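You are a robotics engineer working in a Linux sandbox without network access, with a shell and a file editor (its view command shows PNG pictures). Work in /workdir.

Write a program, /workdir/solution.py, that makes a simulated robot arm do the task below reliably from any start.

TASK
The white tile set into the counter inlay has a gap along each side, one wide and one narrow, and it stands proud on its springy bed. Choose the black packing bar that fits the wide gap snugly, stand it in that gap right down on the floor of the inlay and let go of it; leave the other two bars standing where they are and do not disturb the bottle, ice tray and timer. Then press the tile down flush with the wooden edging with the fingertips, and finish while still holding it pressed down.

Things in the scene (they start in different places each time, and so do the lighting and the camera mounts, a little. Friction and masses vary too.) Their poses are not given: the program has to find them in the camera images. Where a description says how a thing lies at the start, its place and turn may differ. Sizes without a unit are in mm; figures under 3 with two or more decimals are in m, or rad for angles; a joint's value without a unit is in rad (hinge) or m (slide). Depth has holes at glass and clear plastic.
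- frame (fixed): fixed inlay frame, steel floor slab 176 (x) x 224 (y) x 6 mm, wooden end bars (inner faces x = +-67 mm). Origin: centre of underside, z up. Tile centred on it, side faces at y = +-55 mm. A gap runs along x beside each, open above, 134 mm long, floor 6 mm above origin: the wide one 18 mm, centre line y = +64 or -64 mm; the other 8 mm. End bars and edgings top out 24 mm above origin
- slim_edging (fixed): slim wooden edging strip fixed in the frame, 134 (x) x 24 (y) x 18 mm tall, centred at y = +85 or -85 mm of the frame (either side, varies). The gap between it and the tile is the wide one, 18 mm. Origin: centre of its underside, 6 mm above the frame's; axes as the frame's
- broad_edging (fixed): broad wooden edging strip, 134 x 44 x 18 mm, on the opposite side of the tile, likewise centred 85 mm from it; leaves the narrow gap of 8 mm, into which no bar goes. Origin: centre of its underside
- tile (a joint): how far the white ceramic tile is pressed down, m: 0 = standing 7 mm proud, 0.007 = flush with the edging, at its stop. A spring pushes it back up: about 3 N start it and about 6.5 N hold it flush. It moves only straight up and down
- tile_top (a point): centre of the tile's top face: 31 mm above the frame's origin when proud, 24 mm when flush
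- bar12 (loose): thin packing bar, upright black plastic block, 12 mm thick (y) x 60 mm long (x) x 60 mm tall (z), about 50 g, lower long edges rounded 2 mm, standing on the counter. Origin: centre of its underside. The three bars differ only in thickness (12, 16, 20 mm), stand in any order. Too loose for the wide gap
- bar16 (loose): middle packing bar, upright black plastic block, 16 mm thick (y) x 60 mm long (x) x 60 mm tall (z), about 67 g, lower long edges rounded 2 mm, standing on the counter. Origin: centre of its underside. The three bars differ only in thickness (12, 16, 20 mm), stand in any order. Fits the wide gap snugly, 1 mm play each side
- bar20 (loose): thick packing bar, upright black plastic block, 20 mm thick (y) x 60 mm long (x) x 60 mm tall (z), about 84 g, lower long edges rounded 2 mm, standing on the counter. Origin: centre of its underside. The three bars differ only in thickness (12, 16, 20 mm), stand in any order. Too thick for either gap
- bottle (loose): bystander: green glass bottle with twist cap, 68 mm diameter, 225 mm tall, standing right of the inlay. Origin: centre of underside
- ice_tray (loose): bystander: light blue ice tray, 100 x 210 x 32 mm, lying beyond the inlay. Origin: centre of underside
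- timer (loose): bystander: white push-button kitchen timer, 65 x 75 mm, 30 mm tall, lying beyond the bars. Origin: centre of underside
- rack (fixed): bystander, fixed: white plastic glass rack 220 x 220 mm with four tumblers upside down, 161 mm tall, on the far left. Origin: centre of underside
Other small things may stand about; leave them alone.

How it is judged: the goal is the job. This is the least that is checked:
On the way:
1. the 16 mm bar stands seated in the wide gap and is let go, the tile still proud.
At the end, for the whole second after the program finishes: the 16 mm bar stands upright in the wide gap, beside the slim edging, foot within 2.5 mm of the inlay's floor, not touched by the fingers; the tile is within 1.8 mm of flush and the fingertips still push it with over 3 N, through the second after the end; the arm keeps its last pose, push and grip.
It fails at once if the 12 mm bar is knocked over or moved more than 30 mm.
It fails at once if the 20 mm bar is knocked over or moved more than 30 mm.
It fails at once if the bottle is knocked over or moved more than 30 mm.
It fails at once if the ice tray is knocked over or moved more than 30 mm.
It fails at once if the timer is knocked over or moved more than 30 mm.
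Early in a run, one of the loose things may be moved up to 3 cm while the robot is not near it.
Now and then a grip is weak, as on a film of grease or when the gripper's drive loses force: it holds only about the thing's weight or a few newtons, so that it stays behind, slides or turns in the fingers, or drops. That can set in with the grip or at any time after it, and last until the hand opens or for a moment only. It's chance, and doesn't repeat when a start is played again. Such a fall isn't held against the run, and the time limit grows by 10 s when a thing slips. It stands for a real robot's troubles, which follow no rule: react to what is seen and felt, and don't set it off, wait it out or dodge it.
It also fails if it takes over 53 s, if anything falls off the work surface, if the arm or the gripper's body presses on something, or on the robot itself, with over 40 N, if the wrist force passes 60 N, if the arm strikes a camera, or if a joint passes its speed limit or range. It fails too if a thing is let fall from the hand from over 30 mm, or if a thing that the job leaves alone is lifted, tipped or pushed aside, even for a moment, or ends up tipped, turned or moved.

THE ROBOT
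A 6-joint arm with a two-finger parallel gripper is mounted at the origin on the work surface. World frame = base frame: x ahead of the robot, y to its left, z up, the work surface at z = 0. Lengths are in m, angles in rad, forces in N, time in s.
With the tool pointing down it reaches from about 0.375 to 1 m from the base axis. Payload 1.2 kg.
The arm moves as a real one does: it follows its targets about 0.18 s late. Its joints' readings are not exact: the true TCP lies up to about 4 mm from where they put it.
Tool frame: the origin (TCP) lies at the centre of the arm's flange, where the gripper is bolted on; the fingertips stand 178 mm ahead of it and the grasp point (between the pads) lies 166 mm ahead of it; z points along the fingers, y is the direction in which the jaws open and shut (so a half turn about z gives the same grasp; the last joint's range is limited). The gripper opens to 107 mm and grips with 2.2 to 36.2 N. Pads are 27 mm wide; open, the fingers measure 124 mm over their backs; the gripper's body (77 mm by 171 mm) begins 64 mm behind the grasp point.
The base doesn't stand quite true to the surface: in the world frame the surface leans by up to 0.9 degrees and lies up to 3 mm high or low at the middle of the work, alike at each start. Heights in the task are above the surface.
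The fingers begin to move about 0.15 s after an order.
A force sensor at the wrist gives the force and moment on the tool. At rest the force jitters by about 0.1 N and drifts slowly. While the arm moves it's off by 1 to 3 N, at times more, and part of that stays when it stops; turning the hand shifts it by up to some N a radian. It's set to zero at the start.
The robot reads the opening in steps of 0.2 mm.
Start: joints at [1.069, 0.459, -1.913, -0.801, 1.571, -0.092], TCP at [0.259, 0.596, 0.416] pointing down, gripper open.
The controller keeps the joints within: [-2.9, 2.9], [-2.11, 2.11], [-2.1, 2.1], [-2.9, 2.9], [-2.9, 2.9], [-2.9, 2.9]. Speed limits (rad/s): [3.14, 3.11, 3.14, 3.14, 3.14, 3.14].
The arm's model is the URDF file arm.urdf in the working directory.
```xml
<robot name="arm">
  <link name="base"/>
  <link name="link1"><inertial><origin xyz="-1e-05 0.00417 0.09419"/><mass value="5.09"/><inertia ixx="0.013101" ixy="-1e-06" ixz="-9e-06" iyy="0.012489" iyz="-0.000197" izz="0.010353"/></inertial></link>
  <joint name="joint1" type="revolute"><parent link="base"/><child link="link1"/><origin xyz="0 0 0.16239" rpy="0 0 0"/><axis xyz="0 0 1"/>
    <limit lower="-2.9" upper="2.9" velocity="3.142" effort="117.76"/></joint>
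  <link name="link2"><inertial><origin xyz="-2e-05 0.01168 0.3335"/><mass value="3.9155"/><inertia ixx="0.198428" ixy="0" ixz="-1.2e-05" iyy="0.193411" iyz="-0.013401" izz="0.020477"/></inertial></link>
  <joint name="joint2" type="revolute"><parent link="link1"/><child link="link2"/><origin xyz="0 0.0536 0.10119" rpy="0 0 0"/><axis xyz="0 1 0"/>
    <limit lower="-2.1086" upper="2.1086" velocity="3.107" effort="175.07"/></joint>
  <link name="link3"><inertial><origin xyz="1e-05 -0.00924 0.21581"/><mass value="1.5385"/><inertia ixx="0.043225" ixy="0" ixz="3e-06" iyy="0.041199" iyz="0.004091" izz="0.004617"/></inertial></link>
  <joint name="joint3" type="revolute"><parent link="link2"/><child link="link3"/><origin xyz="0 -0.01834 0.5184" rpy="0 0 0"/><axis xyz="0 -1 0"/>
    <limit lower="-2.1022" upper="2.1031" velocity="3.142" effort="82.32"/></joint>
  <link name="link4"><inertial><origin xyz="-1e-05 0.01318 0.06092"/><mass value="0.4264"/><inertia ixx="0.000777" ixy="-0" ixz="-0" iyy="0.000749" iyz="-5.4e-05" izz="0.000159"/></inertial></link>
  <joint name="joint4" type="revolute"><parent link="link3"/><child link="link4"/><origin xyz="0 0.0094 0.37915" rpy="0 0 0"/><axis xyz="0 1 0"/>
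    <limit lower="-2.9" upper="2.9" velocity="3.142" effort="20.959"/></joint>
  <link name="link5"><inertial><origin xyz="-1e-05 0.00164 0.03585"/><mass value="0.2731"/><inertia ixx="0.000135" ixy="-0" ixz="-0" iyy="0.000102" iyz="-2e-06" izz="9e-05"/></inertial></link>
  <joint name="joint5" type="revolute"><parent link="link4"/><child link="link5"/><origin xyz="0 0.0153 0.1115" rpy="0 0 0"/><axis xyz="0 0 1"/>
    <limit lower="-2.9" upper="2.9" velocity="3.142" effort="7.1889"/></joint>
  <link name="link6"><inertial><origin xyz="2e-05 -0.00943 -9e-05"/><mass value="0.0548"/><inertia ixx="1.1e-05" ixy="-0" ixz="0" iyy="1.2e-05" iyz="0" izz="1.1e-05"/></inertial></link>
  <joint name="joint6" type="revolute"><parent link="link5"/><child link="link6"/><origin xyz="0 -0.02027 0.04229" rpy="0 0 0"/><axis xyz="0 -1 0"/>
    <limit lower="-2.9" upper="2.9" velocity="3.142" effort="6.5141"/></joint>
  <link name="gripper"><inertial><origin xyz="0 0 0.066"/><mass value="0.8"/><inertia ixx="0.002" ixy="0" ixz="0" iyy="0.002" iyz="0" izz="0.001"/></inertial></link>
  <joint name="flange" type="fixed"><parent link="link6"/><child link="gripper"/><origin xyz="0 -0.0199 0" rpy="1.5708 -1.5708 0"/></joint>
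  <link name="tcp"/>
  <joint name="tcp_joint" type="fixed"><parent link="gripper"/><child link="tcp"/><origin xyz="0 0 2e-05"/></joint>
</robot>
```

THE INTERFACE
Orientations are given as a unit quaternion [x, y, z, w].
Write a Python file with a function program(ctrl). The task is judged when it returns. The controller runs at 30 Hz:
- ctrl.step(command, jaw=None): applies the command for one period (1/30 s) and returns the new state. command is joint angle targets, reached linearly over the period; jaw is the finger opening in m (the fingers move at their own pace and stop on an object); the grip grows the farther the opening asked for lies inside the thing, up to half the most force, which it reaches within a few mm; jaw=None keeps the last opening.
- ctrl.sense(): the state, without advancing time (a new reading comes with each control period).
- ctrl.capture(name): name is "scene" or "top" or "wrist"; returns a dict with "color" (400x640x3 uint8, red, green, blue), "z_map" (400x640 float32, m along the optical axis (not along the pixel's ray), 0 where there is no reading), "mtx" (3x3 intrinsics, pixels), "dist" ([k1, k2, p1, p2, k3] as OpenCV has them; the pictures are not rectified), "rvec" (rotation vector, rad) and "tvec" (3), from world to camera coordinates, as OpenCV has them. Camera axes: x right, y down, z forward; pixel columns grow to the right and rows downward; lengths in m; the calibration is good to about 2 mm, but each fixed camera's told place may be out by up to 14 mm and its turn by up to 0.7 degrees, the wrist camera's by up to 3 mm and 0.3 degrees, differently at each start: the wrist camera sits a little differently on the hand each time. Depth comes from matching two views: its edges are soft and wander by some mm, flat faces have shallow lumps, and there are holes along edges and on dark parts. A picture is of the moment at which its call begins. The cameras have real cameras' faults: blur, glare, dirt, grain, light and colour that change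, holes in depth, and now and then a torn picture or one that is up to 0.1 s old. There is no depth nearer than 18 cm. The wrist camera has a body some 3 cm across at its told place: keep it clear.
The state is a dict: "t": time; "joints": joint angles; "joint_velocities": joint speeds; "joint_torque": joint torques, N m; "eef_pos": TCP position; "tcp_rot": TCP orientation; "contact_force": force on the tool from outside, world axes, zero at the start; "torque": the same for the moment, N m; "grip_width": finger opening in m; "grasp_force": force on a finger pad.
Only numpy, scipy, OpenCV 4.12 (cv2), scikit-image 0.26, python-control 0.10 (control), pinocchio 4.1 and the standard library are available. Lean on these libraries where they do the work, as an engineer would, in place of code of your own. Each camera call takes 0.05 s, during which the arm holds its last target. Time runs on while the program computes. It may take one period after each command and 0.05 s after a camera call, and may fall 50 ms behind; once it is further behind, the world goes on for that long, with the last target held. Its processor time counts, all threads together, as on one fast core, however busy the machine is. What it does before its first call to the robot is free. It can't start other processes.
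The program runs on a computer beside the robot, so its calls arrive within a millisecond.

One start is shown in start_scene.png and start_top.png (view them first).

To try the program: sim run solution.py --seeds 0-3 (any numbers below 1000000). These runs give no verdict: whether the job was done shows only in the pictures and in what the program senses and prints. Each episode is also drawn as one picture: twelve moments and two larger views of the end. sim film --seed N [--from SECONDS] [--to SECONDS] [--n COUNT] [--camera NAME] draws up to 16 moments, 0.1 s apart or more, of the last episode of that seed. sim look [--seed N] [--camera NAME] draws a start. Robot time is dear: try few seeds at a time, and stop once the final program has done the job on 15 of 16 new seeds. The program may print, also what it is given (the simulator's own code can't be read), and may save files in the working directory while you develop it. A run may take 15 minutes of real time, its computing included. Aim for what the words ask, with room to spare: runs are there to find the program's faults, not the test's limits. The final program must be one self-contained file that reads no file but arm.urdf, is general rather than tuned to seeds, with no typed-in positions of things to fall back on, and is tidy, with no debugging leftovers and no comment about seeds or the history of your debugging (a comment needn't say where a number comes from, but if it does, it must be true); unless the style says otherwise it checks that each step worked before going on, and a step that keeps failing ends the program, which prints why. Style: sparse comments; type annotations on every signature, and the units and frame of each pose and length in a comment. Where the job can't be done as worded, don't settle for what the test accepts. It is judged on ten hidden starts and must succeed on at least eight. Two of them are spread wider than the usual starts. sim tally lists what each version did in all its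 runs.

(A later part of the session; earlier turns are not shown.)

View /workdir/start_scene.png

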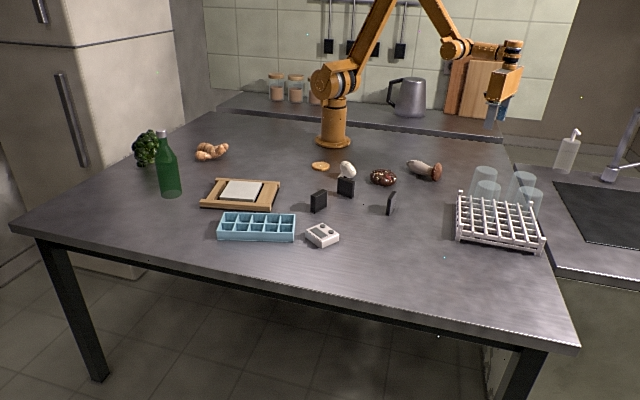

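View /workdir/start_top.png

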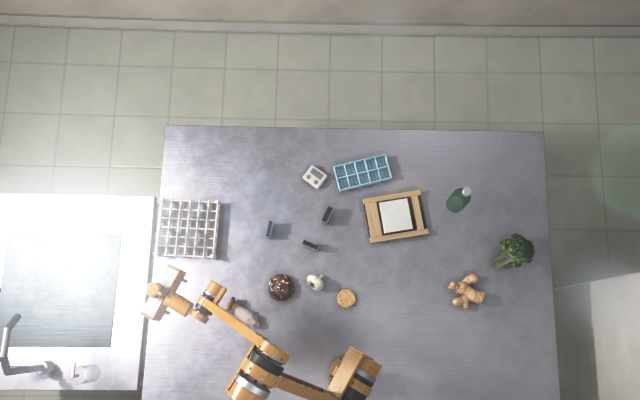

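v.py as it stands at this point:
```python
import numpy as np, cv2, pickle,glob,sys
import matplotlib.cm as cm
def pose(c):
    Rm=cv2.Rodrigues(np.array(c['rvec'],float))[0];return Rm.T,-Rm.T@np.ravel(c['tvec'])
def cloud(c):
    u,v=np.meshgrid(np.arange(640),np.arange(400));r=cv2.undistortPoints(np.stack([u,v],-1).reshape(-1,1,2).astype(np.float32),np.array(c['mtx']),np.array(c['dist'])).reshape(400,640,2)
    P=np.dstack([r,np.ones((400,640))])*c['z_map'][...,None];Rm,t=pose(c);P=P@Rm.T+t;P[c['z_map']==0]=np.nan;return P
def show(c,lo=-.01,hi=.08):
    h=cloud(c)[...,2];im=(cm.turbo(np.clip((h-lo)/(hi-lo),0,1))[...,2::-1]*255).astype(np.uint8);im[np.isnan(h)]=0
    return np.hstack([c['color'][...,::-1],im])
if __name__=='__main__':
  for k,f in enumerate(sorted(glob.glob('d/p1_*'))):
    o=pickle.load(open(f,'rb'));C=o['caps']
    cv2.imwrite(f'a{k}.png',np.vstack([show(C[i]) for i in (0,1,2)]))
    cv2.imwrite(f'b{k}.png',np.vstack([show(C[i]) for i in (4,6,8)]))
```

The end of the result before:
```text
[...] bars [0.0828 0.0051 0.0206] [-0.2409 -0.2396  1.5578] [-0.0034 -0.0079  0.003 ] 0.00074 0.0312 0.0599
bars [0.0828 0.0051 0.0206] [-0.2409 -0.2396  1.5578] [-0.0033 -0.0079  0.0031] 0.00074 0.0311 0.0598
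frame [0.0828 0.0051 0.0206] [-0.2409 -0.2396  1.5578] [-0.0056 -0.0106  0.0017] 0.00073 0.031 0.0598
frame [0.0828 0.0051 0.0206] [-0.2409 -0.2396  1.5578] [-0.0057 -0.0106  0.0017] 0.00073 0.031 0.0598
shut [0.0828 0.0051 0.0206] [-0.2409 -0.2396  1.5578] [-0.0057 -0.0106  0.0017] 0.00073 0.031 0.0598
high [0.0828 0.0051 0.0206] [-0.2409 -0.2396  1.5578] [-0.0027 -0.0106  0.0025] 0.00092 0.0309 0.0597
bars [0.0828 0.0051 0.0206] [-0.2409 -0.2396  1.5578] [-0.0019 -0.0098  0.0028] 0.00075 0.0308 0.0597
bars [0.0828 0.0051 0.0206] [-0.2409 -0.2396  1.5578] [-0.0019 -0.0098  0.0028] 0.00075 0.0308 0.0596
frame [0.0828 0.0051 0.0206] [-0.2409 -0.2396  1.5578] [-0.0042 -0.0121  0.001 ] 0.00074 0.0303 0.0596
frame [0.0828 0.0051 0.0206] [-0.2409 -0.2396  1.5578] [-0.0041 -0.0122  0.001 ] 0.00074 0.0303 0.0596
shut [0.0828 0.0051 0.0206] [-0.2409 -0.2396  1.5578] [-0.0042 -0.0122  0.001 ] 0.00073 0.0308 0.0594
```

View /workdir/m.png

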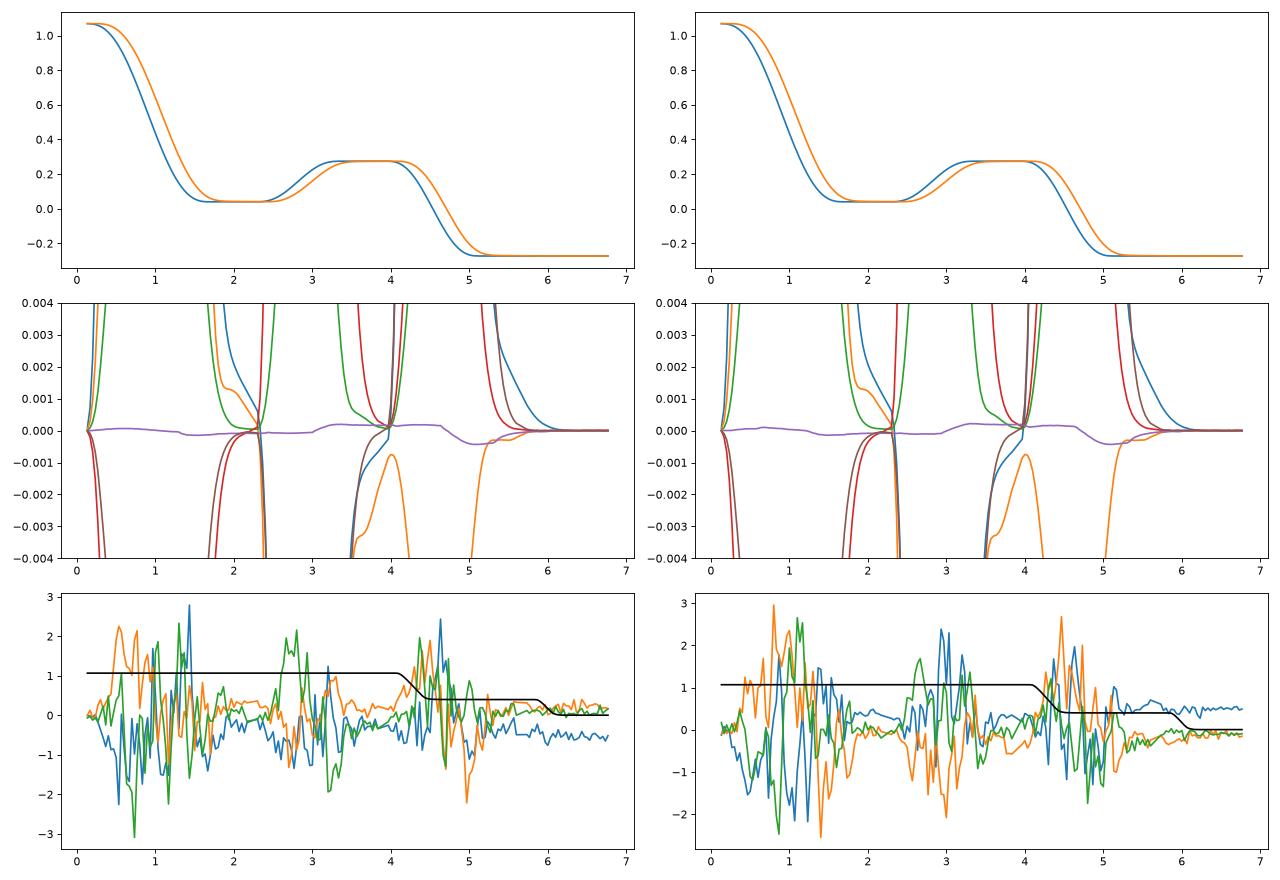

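```bash
cd /workdir; cat > an2.py <<'E'
from v import *
np.set_printoptions(precision=4,suppress=True,linewidth=150)
ims=[]
for k,f in enumerate(sorted(glob.glob('d/p1_*'))):
    o=pickle.load(open(f,'rb'))
    for c in o['caps']:
        if c['tag'] in('top','top2','scene'):continue
        Q=cloud(c);P=Q.reshape(-1,3);P=P[np.isfinite(P[:,2])];A=np.c_[P[:,:2],np.ones(len(P))];w=abs(P[:,2])<.015
        for tol in(.005,.003,.002,.002):
            co=np.linalg.lstsq(A[w],P[w,2],rcond=None)[0];w=abs(A@co-P[:,2])<tol
        h=Q[...,2]-Q[...,0]*co[0]-Q[...,1]*co[1]-co[2]
        out=[]
        for lo,hi in((.055,.066),(.028,.035)):
          m=((h>lo)&(h<hi)).astype(np.uint8)
          n,L,st,_=cv2.connectedComponentsWithStats(cv2.morphologyEx(cv2.morphologyEx(m,cv2.MORPH_CLOSE,np.ones((3,3))),cv2.MORPH_OPEN,np.ones((3,3))))
          for i in range(1,n):
            if st[i,4]<(200 if lo>.05 else 3000):continue
            p=Q[(L==i)&(m>0)][:,:2];r=cv2.minAreaRect((p*1000).astype(np.float32));ev=np.linalg.eigvalsh(np.cov(p.T))
            out.append((np.round(r[0]).tolist(),np.round(sorted(r[1]),1).tolist(),np.round(np.sqrt(12*ev)*1000,1).tolist()))
        print(c['tag'],*out,sep='\n   ')
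        if c['tag']=='shut': ims.append(cv2.resize(c['color'][220:380,250:370,::-1],None,fx=4,fy=4,interpolation=cv2.INTER_CUBIC))
cv2.imwrite('m.png',np.hstack(ims))
E
python3 an2.py
```

View /workdir/m.png

```text
high
   ([593.0, 119.0], [15.5, 59.2], [13.7, 60.3])
   ([532.0, 354.0], [21.7, 60.7], [20.7, 58.9])
   ([517.0, 127.0], [12.1, 59.3], [11.3, 58.1])
   ([336.0, 131.0], [27.7, 46.9], [21.9, 41.2])
   ([577.0, -96.0], [111.6, 119.7], [108.3, 117.1])
bars
   ([618.0, 110.0], [16.6, 61.0], [15.1, 59.0])
   ([540.0, 353.0], [20.9, 52.0], [21.3, 52.5])
   ([530.0, 122.0], [14.3, 37.7], [12.6, 36.6])
   ([567.0, -55.0], [27.4, 121.6], [24.8, 119.0])
bars
   ([619.0, 109.0], [16.1, 61.4], [15.2, 59.3])
   ([540.0, 353.0], [21.2, 51.8], [21.2, 52.1])
   ([531.0, 122.0], [14.0, 36.8], [12.5, 35.7])
   ([567.0, -54.0], [27.1, 121.5], [24.5, 118.5])
frame
   ([613.0, 106.0], [16.9, 58.7], [16.1, 57.0])
   ([513.0, 125.0], [13.5, 62.1], [13.3, 62.1])
   ([579.0, -96.0], [109.3, 110.6], [86.0, 108.2])
frame
   ([612.0, 108.0], [17.6, 61.9], [15.9, 57.5])
   ([513.0, 125.0], [13.7, 64.4], [12.9, 61.6])
   ([579.0, -95.0], [109.5, 111.2], [86.7, 108.5])
shut
   ([613.0, 109.0], [16.9, 58.4], [15.8, 51.7])
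   ([513.0, 126.0], [14.1, 64.1], [13.5, 61.1])
   ([573.0, -97.0], [109.7, 121.7], [85.7, 124.6])
high
   ([576.0, 141.0], [16.3, 56.8], [15.3, 56.2])
   ([486.0, 114.0], [20.7, 59.1], [19.2, 57.7])
   ([485.0, 312.0], [16.2, 56.6], [12.4, 57.2])
   ([338.0, 126.0], [27.9, 49.4], [22.5, 41.3])
   ([475.0, -114.0], [110.7, 119.4], [107.6, 116.7])
bars
   ([552.0, 152.0], [15.9, 60.4], [15.4, 60.2])
   ([484.0, 310.0], [14.2, 53.3], [11.5, 45.4])
   ([474.0, -66.0], [51.3, 132.5], [38.1, 114.2])
bars
   ([551.0, 152.0], [17.5, 62.2], [15.7, 60.0])
   ([486.0, 313.0], [12.9, 53.4], [11.3, 46.9])
   ([474.0, -66.0], [50.4, 130.8], [37.4, 113.5])
frame
   ([540.0, 149.0], [18.3, 46.8], [12.8, 43.6])
   ([495.0, 119.0], [22.6, 35.7], [20.4, 31.9])
frame
   ([543.0, 142.0], [17.0, 54.2], [12.2, 43.8])
   ([495.0, 120.0], [22.9, 35.9], [20.4, 33.8])
shut
   ([538.0, 142.0], [17.1, 48.3], [13.2, 41.2])
   ([494.0, 119.0], [23.0, 37.3], [19.3, 34.4])
```

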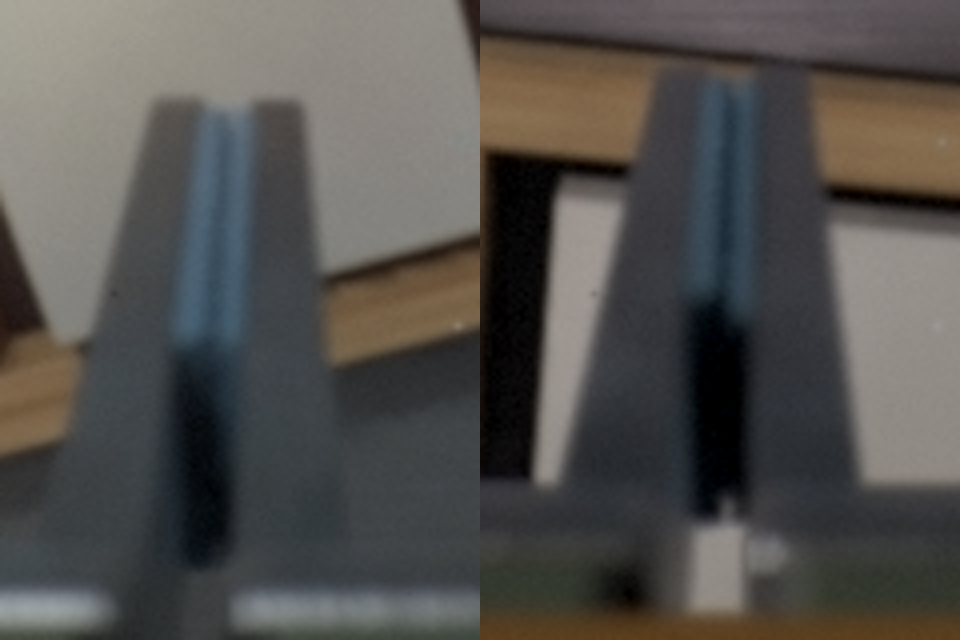

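```bash
cd /workdir; cat > solution.py <<'E'
"""Stand the 16 mm packing bar in the inlay's wide gap, then hold the tile pressed flush.

Lengths are in m, angles in rad, forces in N. Positions are in the world frame unless a
comment names another; a "height" is measured from the counter.
"""
from __future__ import annotations

from collections.abc import Callable, Iterable
from dataclasses import dataclass, replace
from typing import Any

import cv2
import numpy as np
import pinocchio as pin
from scipy import ndimage
from scipy.spatial.transform import Rotation

Array = np.ndarray

PERIOD = 1 / 30  # s
JOINT_SPEED = 2.0  # rad/s
MAX_YAW = 2.3  # rad, world; keeps the last joint inside its range

# Hand, m, tool frame.
TIP_Z = 0.178
PAD_HALF_WIDTH = 0.0135
FINGER_THICKNESS = 0.012
BODY_HALF_SIZE = (0.0385, 0.0855)
BODY_BEHIND_TIP = 0.076

# Inlay, m, in its own frame with +y towards the wide gap.
TILE_HALF_SIZE = (0.060, 0.055)
FRAME_HALF_SIZE = (0.088, 0.112)
GAP_Y = 0.064
FLOOR_HEIGHT = 0.006
EDGING_HEIGHT = 0.024
TILE_HEIGHT = 0.031

# Bars, m.
BAR_SIZE = 0.060
BAR_THICKNESS = 0.016
THICKNESS_TOLERANCE = 0.0019
GRIP_DEPTH = 0.025  # fingertips below the bar's top

# Fingertip positions (m, world) from which the wrist camera sweeps the arm's working area.
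SURVEY_POINTS = ((0.60, 0.08, 0.44), (0.48, 0.08, 0.44), (0.70, 0.08, 0.42),
                 (0.58, -0.15, 0.44), (0.58, 0.30, 0.44))


class Failure(Exception):
    """A step did not work."""


def along(yaw: float) -> Array:
    """Horizontal unit vector at a world heading."""
    return np.array([np.cos(yaw), np.sin(yaw), 0.0])


def across(yaw: float) -> Array:
    return along(yaw + np.pi / 2)


def up(length: float) -> Array:
    return np.array([0.0, 0.0, length])


def nearest_half_turn(yaw: float, reference: float = 0.0) -> float:
    return reference + (yaw - reference + np.pi / 2) % np.pi - np.pi / 2


@dataclass(frozen=True)
class Pose:
    tip: Array  # m, world: the point between the fingertips
    yaw: float  # rad, world heading of the tool's x axis
    pitch: float = 0.0  # rad about the tool's y axis; 0 points straight at the counter

    def shifted(self, offset: Array) -> Pose:
        return replace(self, tip=self.tip + offset)

    def towards(self, other: Pose, share: float) -> Pose:
        return Pose(self.tip + share * (other.tip - self.tip),
                    self.yaw + share * (other.yaw - self.yaw),
                    self.pitch + share * (other.pitch - self.pitch))

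    def rotation(self) -> Array:
        """Tool axes over a level counter."""
        return Rotation.from_euler("ZXY", [self.yaw, np.pi, self.pitch]).as_matrix()


class Arm:
    """Cartesian motion and force sensing on top of the joint controller."""

    def __init__(self, ctrl: Any) -> None:
        self.model = pin.buildModelFromUrdf("arm.urdf")
        self.data = self.model.createData()
        self.tcp = self.model.getFrameId("tcp")
        self.ctrl = ctrl
        self.state = ctrl.sense()
        self.joints = np.array(self.state["joints"], float)
        self.lean = np.eye(3)  # turns world z onto the counter's normal
        self.force_zero = np.zeros(3)
        axes = self.tool_axes()
        self.target = Pose(self.tip(), float(np.arctan2(axes[1, 0], axes[0, 0])))

    def tool_axes(self) -> Array:
        return Rotation.from_quat(self.state["tcp_rot"]).as_matrix()

    def tip(self) -> Array:
        return np.asarray(self.state["eef_pos"]) + TIP_Z * self.tool_axes()[:, 2]

    def force(self) -> Array:
        return np.asarray(self.state["contact_force"]) - self.force_zero

    def opening(self) -> float:
        return float(self.state["grip_width"])

    def align_with(self, normal: Array) -> None:
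        self.lean = Rotation.from_rotvec(np.cross(up(1.0), normal)).as_matrix()

    def solve(self, pose: Pose, joints: Array) -> Array:
        axes = self.lean @ pose.rotation()
        goal = pin.SE3(axes, pose.tip - TIP_Z * axes[:, 2])
        for _ in range(60):
            pin.framesForwardKinematics(self.model, self.data, joints)
            error = pin.log6(self.data.oMf[self.tcp].actInv(goal)).vector
            if np.linalg.norm(error) < 1e-6:
                if np.all(np.abs(joints) < self.model.upperPositionLimit - 0.02):
                    return joints
                break
            jacobian = pin.computeFrameJacobian(self.model, self.data, joints, self.tcp)
            change = np.linalg.solve(jacobian.T @ jacobian + 1e-6 * np.eye(6), jacobian.T @ error)
            joints = joints + change * min(1.0, 0.3 / np.abs(change).max())
        raise Failure(f"the point {np.round(pose.tip, 3)} is out of reach")

    def step(self, pose: Pose | None = None, jaw: float | None = None) -> None:
        if pose is not None:
            change = self.solve(pose, self.joints) - self.joints
            self.joints = self.joints + np.clip(change, -JOINT_SPEED * PERIOD, JOINT_SPEED * PERIOD)
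            self.target = pose
        self.state = self.ctrl.step(self.joints, jaw)

    def wait(self, seconds: float) -> None:
        for _ in range(round(seconds / PERIOD)):
            self.step()

    def settle(self, tolerance: float = 0.001) -> None:
        for _ in range(40):
            self.step()
            if (np.linalg.norm(self.tip() - self.target.tip) < tolerance
                    and np.abs(self.state["joint_velocities"]).max() < 0.01):
                return

    def zero_force(self) -> None:
        readings = []
        for _ in range(4):
            self.step()
            readings.append(self.state["contact_force"])
        self.force_zero = np.mean(readings, axis=0)

    def halt(self) -> None:
        """Drop the lead that the target has on the arm."""
        self.step(replace(self.target, tip=self.tip()))

    def move(self, goal: Pose, speed: float = 0.35, jaw: float | None = None,
             stop: Callable[[], bool] | None = None) -> bool:
        """Minimum-jerk straight move at a mean speed in m/s; False if stop() cut it short."""
        start = self.target
        distance = float(np.linalg.norm(goal.tip - start.tip))
        turn = float(np.hypot(goal.yaw - start.yaw, goal.pitch - start.pitch))
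        count = int(max(distance / speed, 2.0 * np.sqrt(distance), turn / 0.9, 0.25) / PERIOD) + 1
        for u in np.arange(1, count + 1) / count:
            self.step(start.towards(goal, u ** 3 * (10 - 15 * u + 6 * u * u)), jaw)
            if stop is not None and stop():
                return False
        return True

    def set_jaw(self, opening: float) -> None:
        """Order an opening and wait until the fingers stand still."""
        widths = []
        for _ in range(45):
            self.step(jaw=opening)
            widths.append(self.opening())
            if len(widths) >= 10 and np.ptp(widths[-4:]) < 0.0003:
                return


class View:
    """One wrist picture with its points in the world and their heights over the counter."""

    def __init__(self, picture: dict[str, Any], rays: Array, shift: Array) -> None:
        """shift (m, world) corrects the camera's told place."""
        self.color = picture["color"]
        self.matrix = np.asarray(picture["mtx"], float)
        self.distortion = np.asarray(picture["dist"], float)
        self.axes = cv2.Rodrigues(np.asarray(picture["rvec"], float))[0].T
        self.origin = shift - self.axes @ np.ravel(picture["tvec"])
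        self.rays = rays @ self.axes.T.astype(np.float32)
        depth = np.where(picture["z_map"] > 0, picture["z_map"], np.nan)
        self.points = self.rays * depth[..., None] + self.origin.astype(np.float32)
        self.plane = self.fit_counter()  # z = a x + b y + c
        self.normal = np.array([-self.plane[0], -self.plane[1], 1.0])
        self.normal /= np.linalg.norm(self.normal)
        self.height = self.points[..., 2] - self.counter_z(self.points)

    def fit_counter(self) -> Array:
        points = self.points[::5, ::5].reshape(-1, 3).astype(float)
        points = points[np.abs(points[:, 2]) < 0.018]
        if len(points) < 200:
            raise Failure("the wrist camera does not see the counter")
        design = np.c_[points[:, :2], np.ones(len(points))]
        plane = np.array([0.0, 0.0, np.median(points[:, 2])])
        for band in (0.006, 0.004, 0.002, 0.002):
            near = np.abs(design @ plane - points[:, 2]) < band
            plane = np.linalg.lstsq(design[near], points[near, 2], rcond=None)[0]
        return plane

    def counter_z(self, points: Array) -> Array:
        return points[..., 0] * self.plane[0] + points[..., 1] * self.plane[1] + self.plane[2]

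    def lifted(self, points: Array, height: float) -> Array:
        """The points moved vertically to a height over the counter."""
        return np.concatenate([points[..., :2], self.counter_z(points)[..., None] + height], axis=-1)

    def cast(self, mask: Array, height: float) -> Array:
        """Where the masked pixels' rays meet a height over the counter."""
        rays = self.rays[mask].astype(float)
        reach = (self.lifted(self.origin, height) - self.origin) @ self.normal / (rays @ self.normal)
        return self.origin + rays * reach[:, None]

    def sample(self, image: Array, points: Array) -> Array:
        """Values of an image at a 2-D grid of world points."""
        local = ((points - self.origin) @ self.axes).reshape(-1, 3)
        pixels = cv2.projectPoints(local, np.zeros(3), np.zeros(3), self.matrix, self.distortion)[0]
        pixels = pixels.reshape(*points.shape[:2], 2).astype(np.float32)
        return cv2.remap(image, pixels, None, cv2.INTER_LINEAR, borderMode=cv2.BORDER_REPLICATE)

    def patches(self, low: float, high: float, least_pixels: int) -> list[Array]:
        """Masks of the connected regions between two heights, small holes filled."""
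        mask = ((self.height > low) & (self.height < high)).astype(np.uint8)
        filled = cv2.morphologyEx(mask, cv2.MORPH_CLOSE, np.ones((5, 5), np.uint8))
        mask = np.where(np.isnan(self.height), filled, mask)
        mask = cv2.morphologyEx(cv2.medianBlur(mask, 3), cv2.MORPH_OPEN, np.ones((3, 3), np.uint8))
        count, labels, stats, _ = cv2.connectedComponentsWithStats(mask)
        return [labels == i for i in range(1, count) if stats[i, cv2.CC_STAT_AREA] >= least_pixels]


class WristCamera:
    def __init__(self, arm: Arm) -> None:
        self.arm = arm
        picture = arm.ctrl.capture("wrist")
        rows, columns = picture["z_map"].shape
        pixels = np.dstack(np.meshgrid(np.arange(columns), np.arange(rows))).astype(np.float32)
        flat = cv2.undistortPoints(pixels.reshape(-1, 1, 2), np.asarray(picture["mtx"], float),
                                   np.asarray(picture["dist"], float))
        self.rays = np.dstack([flat.reshape(rows, columns, 2), np.ones((rows, columns), np.float32)])
        self.side_errors: list[float] = []  # m along the tool's y axis

    def look(self) -> View:
        self.arm.settle()
        self.arm.wait(0.1)
        error = np.median(self.side_errors) if self.side_errors else 0.0
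        return View(self.arm.ctrl.capture("wrist"), self.rays, -error * self.arm.tool_axes()[:, 1])

    def calibrate(self, view: View) -> None:
        """The shut blue pads mark the tool's plane y = 0; note how far off they appear."""
        applied = np.median(self.side_errors) if self.side_errors else 0.0
        y, z = np.meshgrid(np.arange(-0.012, 0.012, 0.0002), TIP_Z - np.arange(0.008, 0.020, 0.001))
        grid = np.dstack([np.full_like(y, PAD_HALF_WIDTH), y, z])
        points = grid @ self.arm.tool_axes().T + self.arm.state["eef_pos"]
        strip = np.median(view.sample(view.color, points).astype(float), axis=0)
        blue = (strip[:, 2] - strip[:, 0]) / (strip.sum(axis=1) + 30)
        blue = ndimage.gaussian_filter1d(blue - np.median(blue), 2)
        if blue.max() > 0.03:
            weight = np.clip(blue / blue.max() - 0.3, 0, 0.3)
            self.side_errors.append(float(applied + np.average(y[0], weights=weight)))


@dataclass(frozen=True)
class Bar:
    top: Array  # m, world: centre of the top face
    yaw: float  # rad, world heading of its length
    thickness: float  # m
    height: float  # m, of the top face over the counter

    def misfit(self) -> float:
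        return abs(self.thickness - BAR_THICKNESS)


@dataclass(frozen=True)
class Inlay:
    tile: Array  # m, world: centre of the proud tile's top
    yaw: float  # rad, world heading of the inlay's x axis, with +y towards the wide gap
    normal: Array  # of the counter, world

    def axes(self) -> Array:
        x = np.cross(across(self.yaw), self.normal)
        x /= np.linalg.norm(x)
        return np.c_[x, np.cross(self.normal, x), self.normal]

    def point(self, x: float, y: float, height: float) -> Array:
        """World position of a point given in the inlay's frame."""
        return self.tile + self.axes() @ [x, y, height - TILE_HEIGHT]

    def local(self, points: Array) -> Array:
        return (points - self.tile) @ self.axes() + up(TILE_HEIGHT)


def find_bars(view: View, support: float = 0.0) -> list[Bar]:
    """Dark upright bars that stand on something of the given height."""
    bars = []
    grey = view.color.mean(axis=2)
    for mask in view.patches(support + BAR_SIZE - 0.005, support + BAR_SIZE + 0.006, 60):
        height = float(np.nanmedian(view.height[mask]))
        points = view.cast(mask, height)
        spread, directions = np.linalg.eigh(np.cov(points[:, :2].T))
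        thickness, length = np.sqrt(12 * spread)
        if (abs(length - BAR_SIZE) < 0.009 and 0.007 < thickness < 0.026
                and np.median(grey[mask]) < 1.1 * np.median(grey)):
            yaw = nearest_half_turn(np.arctan2(directions[1, 1], directions[0, 1]))
            bars.append(Bar(points.mean(axis=0), float(yaw), float(thickness), height))
    return bars


def inlay_mismatch(inlay: Inlay, points: Array) -> float:
    """Mean height difference (m) between seen points and the inlay's shape."""
    x, y, height = inlay.local(points).T
    model = np.full(len(x), FLOOR_HEIGHT)
    model[(np.abs(x) > 0.067) | (np.abs(y - 0.085) < 0.012) | (np.abs(y + 0.085) < 0.022)] = EDGING_HEIGHT
    model[(np.abs(x) < TILE_HALF_SIZE[0]) & (np.abs(y) < TILE_HALF_SIZE[1])] = TILE_HEIGHT
    inside = (np.abs(x) < FRAME_HALF_SIZE[0]) & (np.abs(y) < FRAME_HALF_SIZE[1])
    return float(np.minimum(np.abs(height - model)[inside], 0.02).mean())


def find_inlay(view: View) -> Inlay | None:
    points = view.points[::2, ::2][np.isfinite(view.height[::2, ::2])]
    for mask in view.patches(TILE_HEIGHT - 0.0035, TILE_HEIGHT + 0.005, 1500):
        outline = view.cast(mask, TILE_HEIGHT)[:, :2].astype(np.float32)
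        centre, size, degrees = cv2.minAreaRect(outline * 1000)
        if np.abs(np.sort(size)[::-1] / 1000 - 2 * np.array(TILE_HALF_SIZE)).max() > 0.010:
            continue
        tile = view.lifted(np.array(centre) / 1000, TILE_HEIGHT)
        near = points[np.linalg.norm(points - tile, axis=1) < 0.15]
        turns = [Inlay(tile, np.radians(degrees + 90 * k), view.normal) for k in range(4)]
        best = min(turns, key=lambda inlay: inlay_mismatch(inlay, near))
        if inlay_mismatch(best, near) < 0.004:
            return best
    return None


def refine_inlay(view: View, inlay: Inlay) -> Inlay | None:
    """Fit the tile's two side edges, white against the dark gaps, in the colour picture."""
    grey = view.color.astype(np.float32).mean(axis=2)
    x, offset = np.arange(-0.048, 0.0481, 0.002), np.arange(-0.005, 0.005, 0.0001)
    lines = []
    for side in (1, -1):
        grid_y, grid_x = np.meshgrid(side * (TILE_HALF_SIZE[1] + offset), x)
        points = np.dstack([grid_x, grid_y, np.zeros_like(grid_x)]) @ inlay.axes().T + inlay.tile
        fall = -ndimage.gaussian_filter1d(view.sample(grey, points), 6, axis=1, order=1)
        edge = side * (TILE_HALF_SIZE[1] + offset[fall.argmax(axis=1)])
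        line = np.array([0.0, np.median(edge)])
        for band in (0.002, 0.001, 0.0005):
            near = np.abs(np.polyval(line, x) - edge) < band
            if near.mean() < 0.5:
                return None
            line = np.polyfit(x[near], edge[near], 1)
        lines.append(line)
    print("edges", np.round(lines, 4).tolist())
    if abs(lines[0][1] - lines[1][1] - 2 * TILE_HALF_SIZE[1]) > 0.0025:
        return None
    slope, middle = np.mean(lines, axis=0)
    return Inlay(inlay.point(0.0, middle, TILE_HEIGHT), inlay.yaw + slope, inlay.normal)


class Job:
    def __init__(self, ctrl: Any) -> None:
        self.arm = Arm(ctrl)
        self.camera = WristCamera(self.arm)

    def log(self, *a):
        print(f"{self.arm.state['t']:.1f}", *a)

    def survey(self) -> tuple[Inlay, list[Bar]]:
        inlay, bars = None, []
        for point in SURVEY_POINTS:
            self.arm.move(Pose(np.array(point), 0.0), speed=0.45, jaw=0.0)
            view = self.camera.look()
            self.camera.calibrate(view)
            inlay = inlay or find_inlay(view)
            bars = max(bars, find_bars(view), key=len)
            self.log("survey", inlay, [(np.round(b.top, 3), round(b.thickness * 1000, 1)) for b in bars])
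            if inlay is not None and len(bars) >= 3:
                break
        if inlay is None or not bars:
            raise Failure("the inlay or the bars are not in sight")
        return inlay, bars

    def measure_inlay(self, rough: Inlay) -> Inlay:
        yaw = nearest_half_turn(rough.yaw)
        self.arm.align_with(rough.normal)
        for rise in (0.11, 0.14, 0.17):
            self.arm.move(Pose(rough.point(0.0, 0.02, TILE_HEIGHT + rise) - 0.06 * along(yaw), yaw))
            view = self.camera.look()
            self.camera.calibrate(view)
            inlay = find_inlay(view)
            fine = inlay and refine_inlay(view, inlay)
            self.log("inlay", inlay, fine, np.round(self.camera.side_errors, 5))
            if fine is not None:
                return fine
        raise Failure("the tile's edges cannot be measured")

    def choose_bar(self, rough: list[Bar]) -> Bar:
        centre = np.mean([bar.top for bar in rough], axis=0)
        self.arm.move(Pose(centre + [-0.02, 0.0, 0.20], 0.0))
        bars = max(find_bars(self.camera.look()), rough, key=len)
        self.log("mid", [(np.round(b.top, 3), round(b.thickness * 1000, 1)) for b in bars])
        for candidate in sorted(bars, key=Bar.misfit):
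            self.arm.move(Pose(candidate.top + up(0.06) - 0.04 * along(candidate.yaw), candidate.yaw))
            seen = find_bars(self.camera.look())
            self.log("close", [(np.round(b.top, 4), round(b.yaw, 3), round(b.thickness * 1000, 1)) for b in seen])
            bar = min(seen, key=lambda b: np.linalg.norm(b.top - candidate.top), default=None)
            if bar is not None and bar.misfit() < THICKNESS_TOLERANCE:
                return bar
        raise Failure("no bar measures 16 mm")

    def holds_bar(self) -> bool:
        return abs(self.arm.opening() - BAR_THICKNESS) < THICKNESS_TOLERANCE

    def grasp(self, bar: Bar) -> None:
        arm = self.arm
        grip = Pose(bar.top - up(GRIP_DEPTH), nearest_half_turn(bar.yaw, arm.target.yaw))
        arm.move(grip.shifted(up(GRIP_DEPTH + 0.012)), jaw=0.032)
        arm.settle(0.0015)
        arm.zero_force()
        arm.move(grip, speed=0.05)
        arm.settle()
        arm.set_jaw(0.0)
        self.log("grip", arm.opening(), arm.state["grasp_force"], arm.force())
        self.camera.arm.ctrl.capture("wrist")

    def insert(self, inlay: Inlay) -> None:
        arm = self.arm
        hang = BAR_SIZE - GRIP_DEPTH
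        yaw = nearest_half_turn(inlay.yaw)
        arm.move(arm.target.shifted(up(0.078)), speed=0.1)
        arm.ctrl.capture("wrist")
        arm.move(Pose(inlay.point(0, GAP_Y, 0.078 + hang), yaw), speed=0.25)
        arm.ctrl.capture("wrist")
        arm.move(Pose(inlay.point(0, GAP_Y, TILE_HEIGHT + 0.006 + hang), yaw))
        arm.settle(0.0004)
        arm.ctrl.capture("wrist")
        arm.zero_force()
        self.log("hover", arm.opening(), arm.state["grasp_force"])
        side = inlay.axes()[:, 1]
        while inlay.local(arm.target.tip)[2] - hang > 0.0:
            force = arm.force()
            if force[2] > 5:
                break
            speed = 0.015 if inlay.local(arm.target.tip)[2] - hang > 0.009 else 0.006
            push = force @ side
            give = np.sign(push) * max(abs(push) - 1.0, 0.0) * 0.001
            arm.step(arm.target.shifted((give * side - speed * inlay.normal) * PERIOD))
        self.log("contact", inlay.local(arm.tip()) - up(hang), arm.force())
        arm.wait(0.4)
        self.log("contact", inlay.local(arm.tip()) - up(hang), arm.force())
        arm.halt()
        arm.set_jaw(0.032)
        arm.move(arm.target.shifted(up(0.04)))
        arm.move(Pose(inlay.point(0, GAP_Y, 0.13) - 0.04 * along(yaw), yaw))
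        seen = find_bars(self.camera.look(), FLOOR_HEIGHT)
        self.log("placed", [(np.round(inlay.local(b.top), 4), b.height, b.thickness) for b in seen])

    def press(self, inlay: Inlay) -> None:
        arm = self.arm
        yaw = nearest_half_turn(inlay.yaw)
        arm.move(Pose(inlay.point(0, 0, 0.09), yaw), jaw=0.0)
        arm.move(Pose(inlay.point(0, 0, TILE_HEIGHT + 0.006), yaw))
        arm.settle()
        arm.zero_force()
        while arm.force()[2] < 10 and inlay.local(arm.target.tip)[2] > 0.015:
            arm.step(arm.target.shifted(-0.006 * PERIOD * inlay.normal))
        arm.wait(1.0)
        self.log("pressed", inlay.local(arm.tip()), arm.force())

    def run(self) -> None:
        inlay, bars = self.survey()
        inlay = self.measure_inlay(inlay)
        self.grasp(self.choose_bar(bars))
        self.insert(inlay)
        self.press(inlay)


def program(ctrl: Any) -> None:
    try:
        Job(ctrl).run()
    except Failure as failure:
        print(f"Stopped: {failure}.")
E
cat > rec.txt <<'E'

_prog=program
def program(ctrl):
    import pickle,uuid,traceback
    np.set_printoptions(precision=4,suppress=True,linewidth=200)
    out={'caps':[],'log':[]}
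    class W:
        def sense(s): return ctrl.sense()
        def step(s,c,jaw=None):
            if 'HOOK' in globals(): jaw=HOOK(out,c,jaw)
            st=ctrl.step(c,jaw);out['log'].append((np.array(c),jaw,st));return st
        def capture(s,n):
            st=ctrl.sense();c=ctrl.capture(n);d=dict(c);d['s']=st;d['tag']=n;out['caps'].append(d);return c
    try: _prog(W())
    except Exception: traceback.print_exc(file=__import__('sys').stdout)
    f=f'd/r_{uuid.uuid4().hex[:6]}.pkl';print('FILE',f);pickle.dump(out,open(f,'wb'))
E
cat > go.sh <<'E'
#!/bin/bash
cat solution.py rec.txt $2 > dev.py
sim run dev.py --seeds $1 | tee out.txt
python3 - <<'P'
import re,os
s=None
for l in open('out.txt'):
    m=re.match(r'seed (\d+):',l)
    if m:s=m[1]
    m=re.search(r'FILE (\S+)',l)
    if m and os.path.exists(m[1]):os.rename(m[1],f'd/s{s}.pkl')
P
E
chmod +x go.sh; ./go.sh 1-3
```

```text
seed 1: ran (4.17 s)
  peaks (forces smoothed over 0.04 s; joint_speed as a share of its limit): {'wrist_N': 2.11, 'joint_speed': 0.4}
  printed:
    2.2 survey Inlay(tile=array([ 0.5774, -0.0966,  0.0345]), yaw=np.float64(0.2946493466872223), normal=array([0.0043, 0.0088, 1.    ])) [(array([0.593, 0.117, 0.061]), 14.4), (array([0.534, 0.352, 0.059]), 21.8), (array([0.518, 0.125, 0.061]), 8.9)]
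    Stopped: the point [ 0.553 -0.016  0.277] is out of reach.
    FILE d/r_c1d284.pkl
seed 2: ran (4.1 s)
  peaks (forces smoothed over 0.04 s; joint_speed as a share of its limit): {'wrist_N': 1.91, 'joint_speed': 0.4}
  printed:
    2.2 survey Inlay(tile=array([ 0.4465, -0.1644,  0.0337]), yaw=np.float64(6.060385916173829), normal=array([0.0029, 0.0125, 0.9999])) [(array([0.548, 0.246, 0.057]), 20.9), (array([0.525, 0.039, 0.06 ]), 14.3), (array([0.498, 0.303, 0.057]), 14.2)]
    Stopped: the point [ 0.521 -0.     0.327] is out of reach.
    FILE d/r_5872cd.pkl
seed 3: ran (4.2 s)
  peaks (forces smoothed over 0.04 s; joint_speed as a share of its limit): {'wrist_N': 2.15, 'joint_speed': 0.4}
  printed:
    2.2 survey Inlay(tile=array([ 0.5093, -0.2738,  0.037 ]), yaw=np.float64(0.06015624836152323), normal=array([0.0043, 0.0078, 1.    ])) [(array([0.602, 0.207, 0.061]), 11.9), (array([0.552, 0.311, 0.061]), 21.1), (array([0.468, 0.172, 0.063]), 14.1)]
    Stopped: the point [ 0.531 -0.073  0.307] is out of reach.
    FILE d/r_2dd691.pkl
seed 1 drawn, picture: /workdir/pics/film_9_1.png
seed 2 drawn, picture: /workdir/pics/film_9_2.png
seed 3 drawn, picture: /workdir/pics/film_9_3.png
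3 run
```

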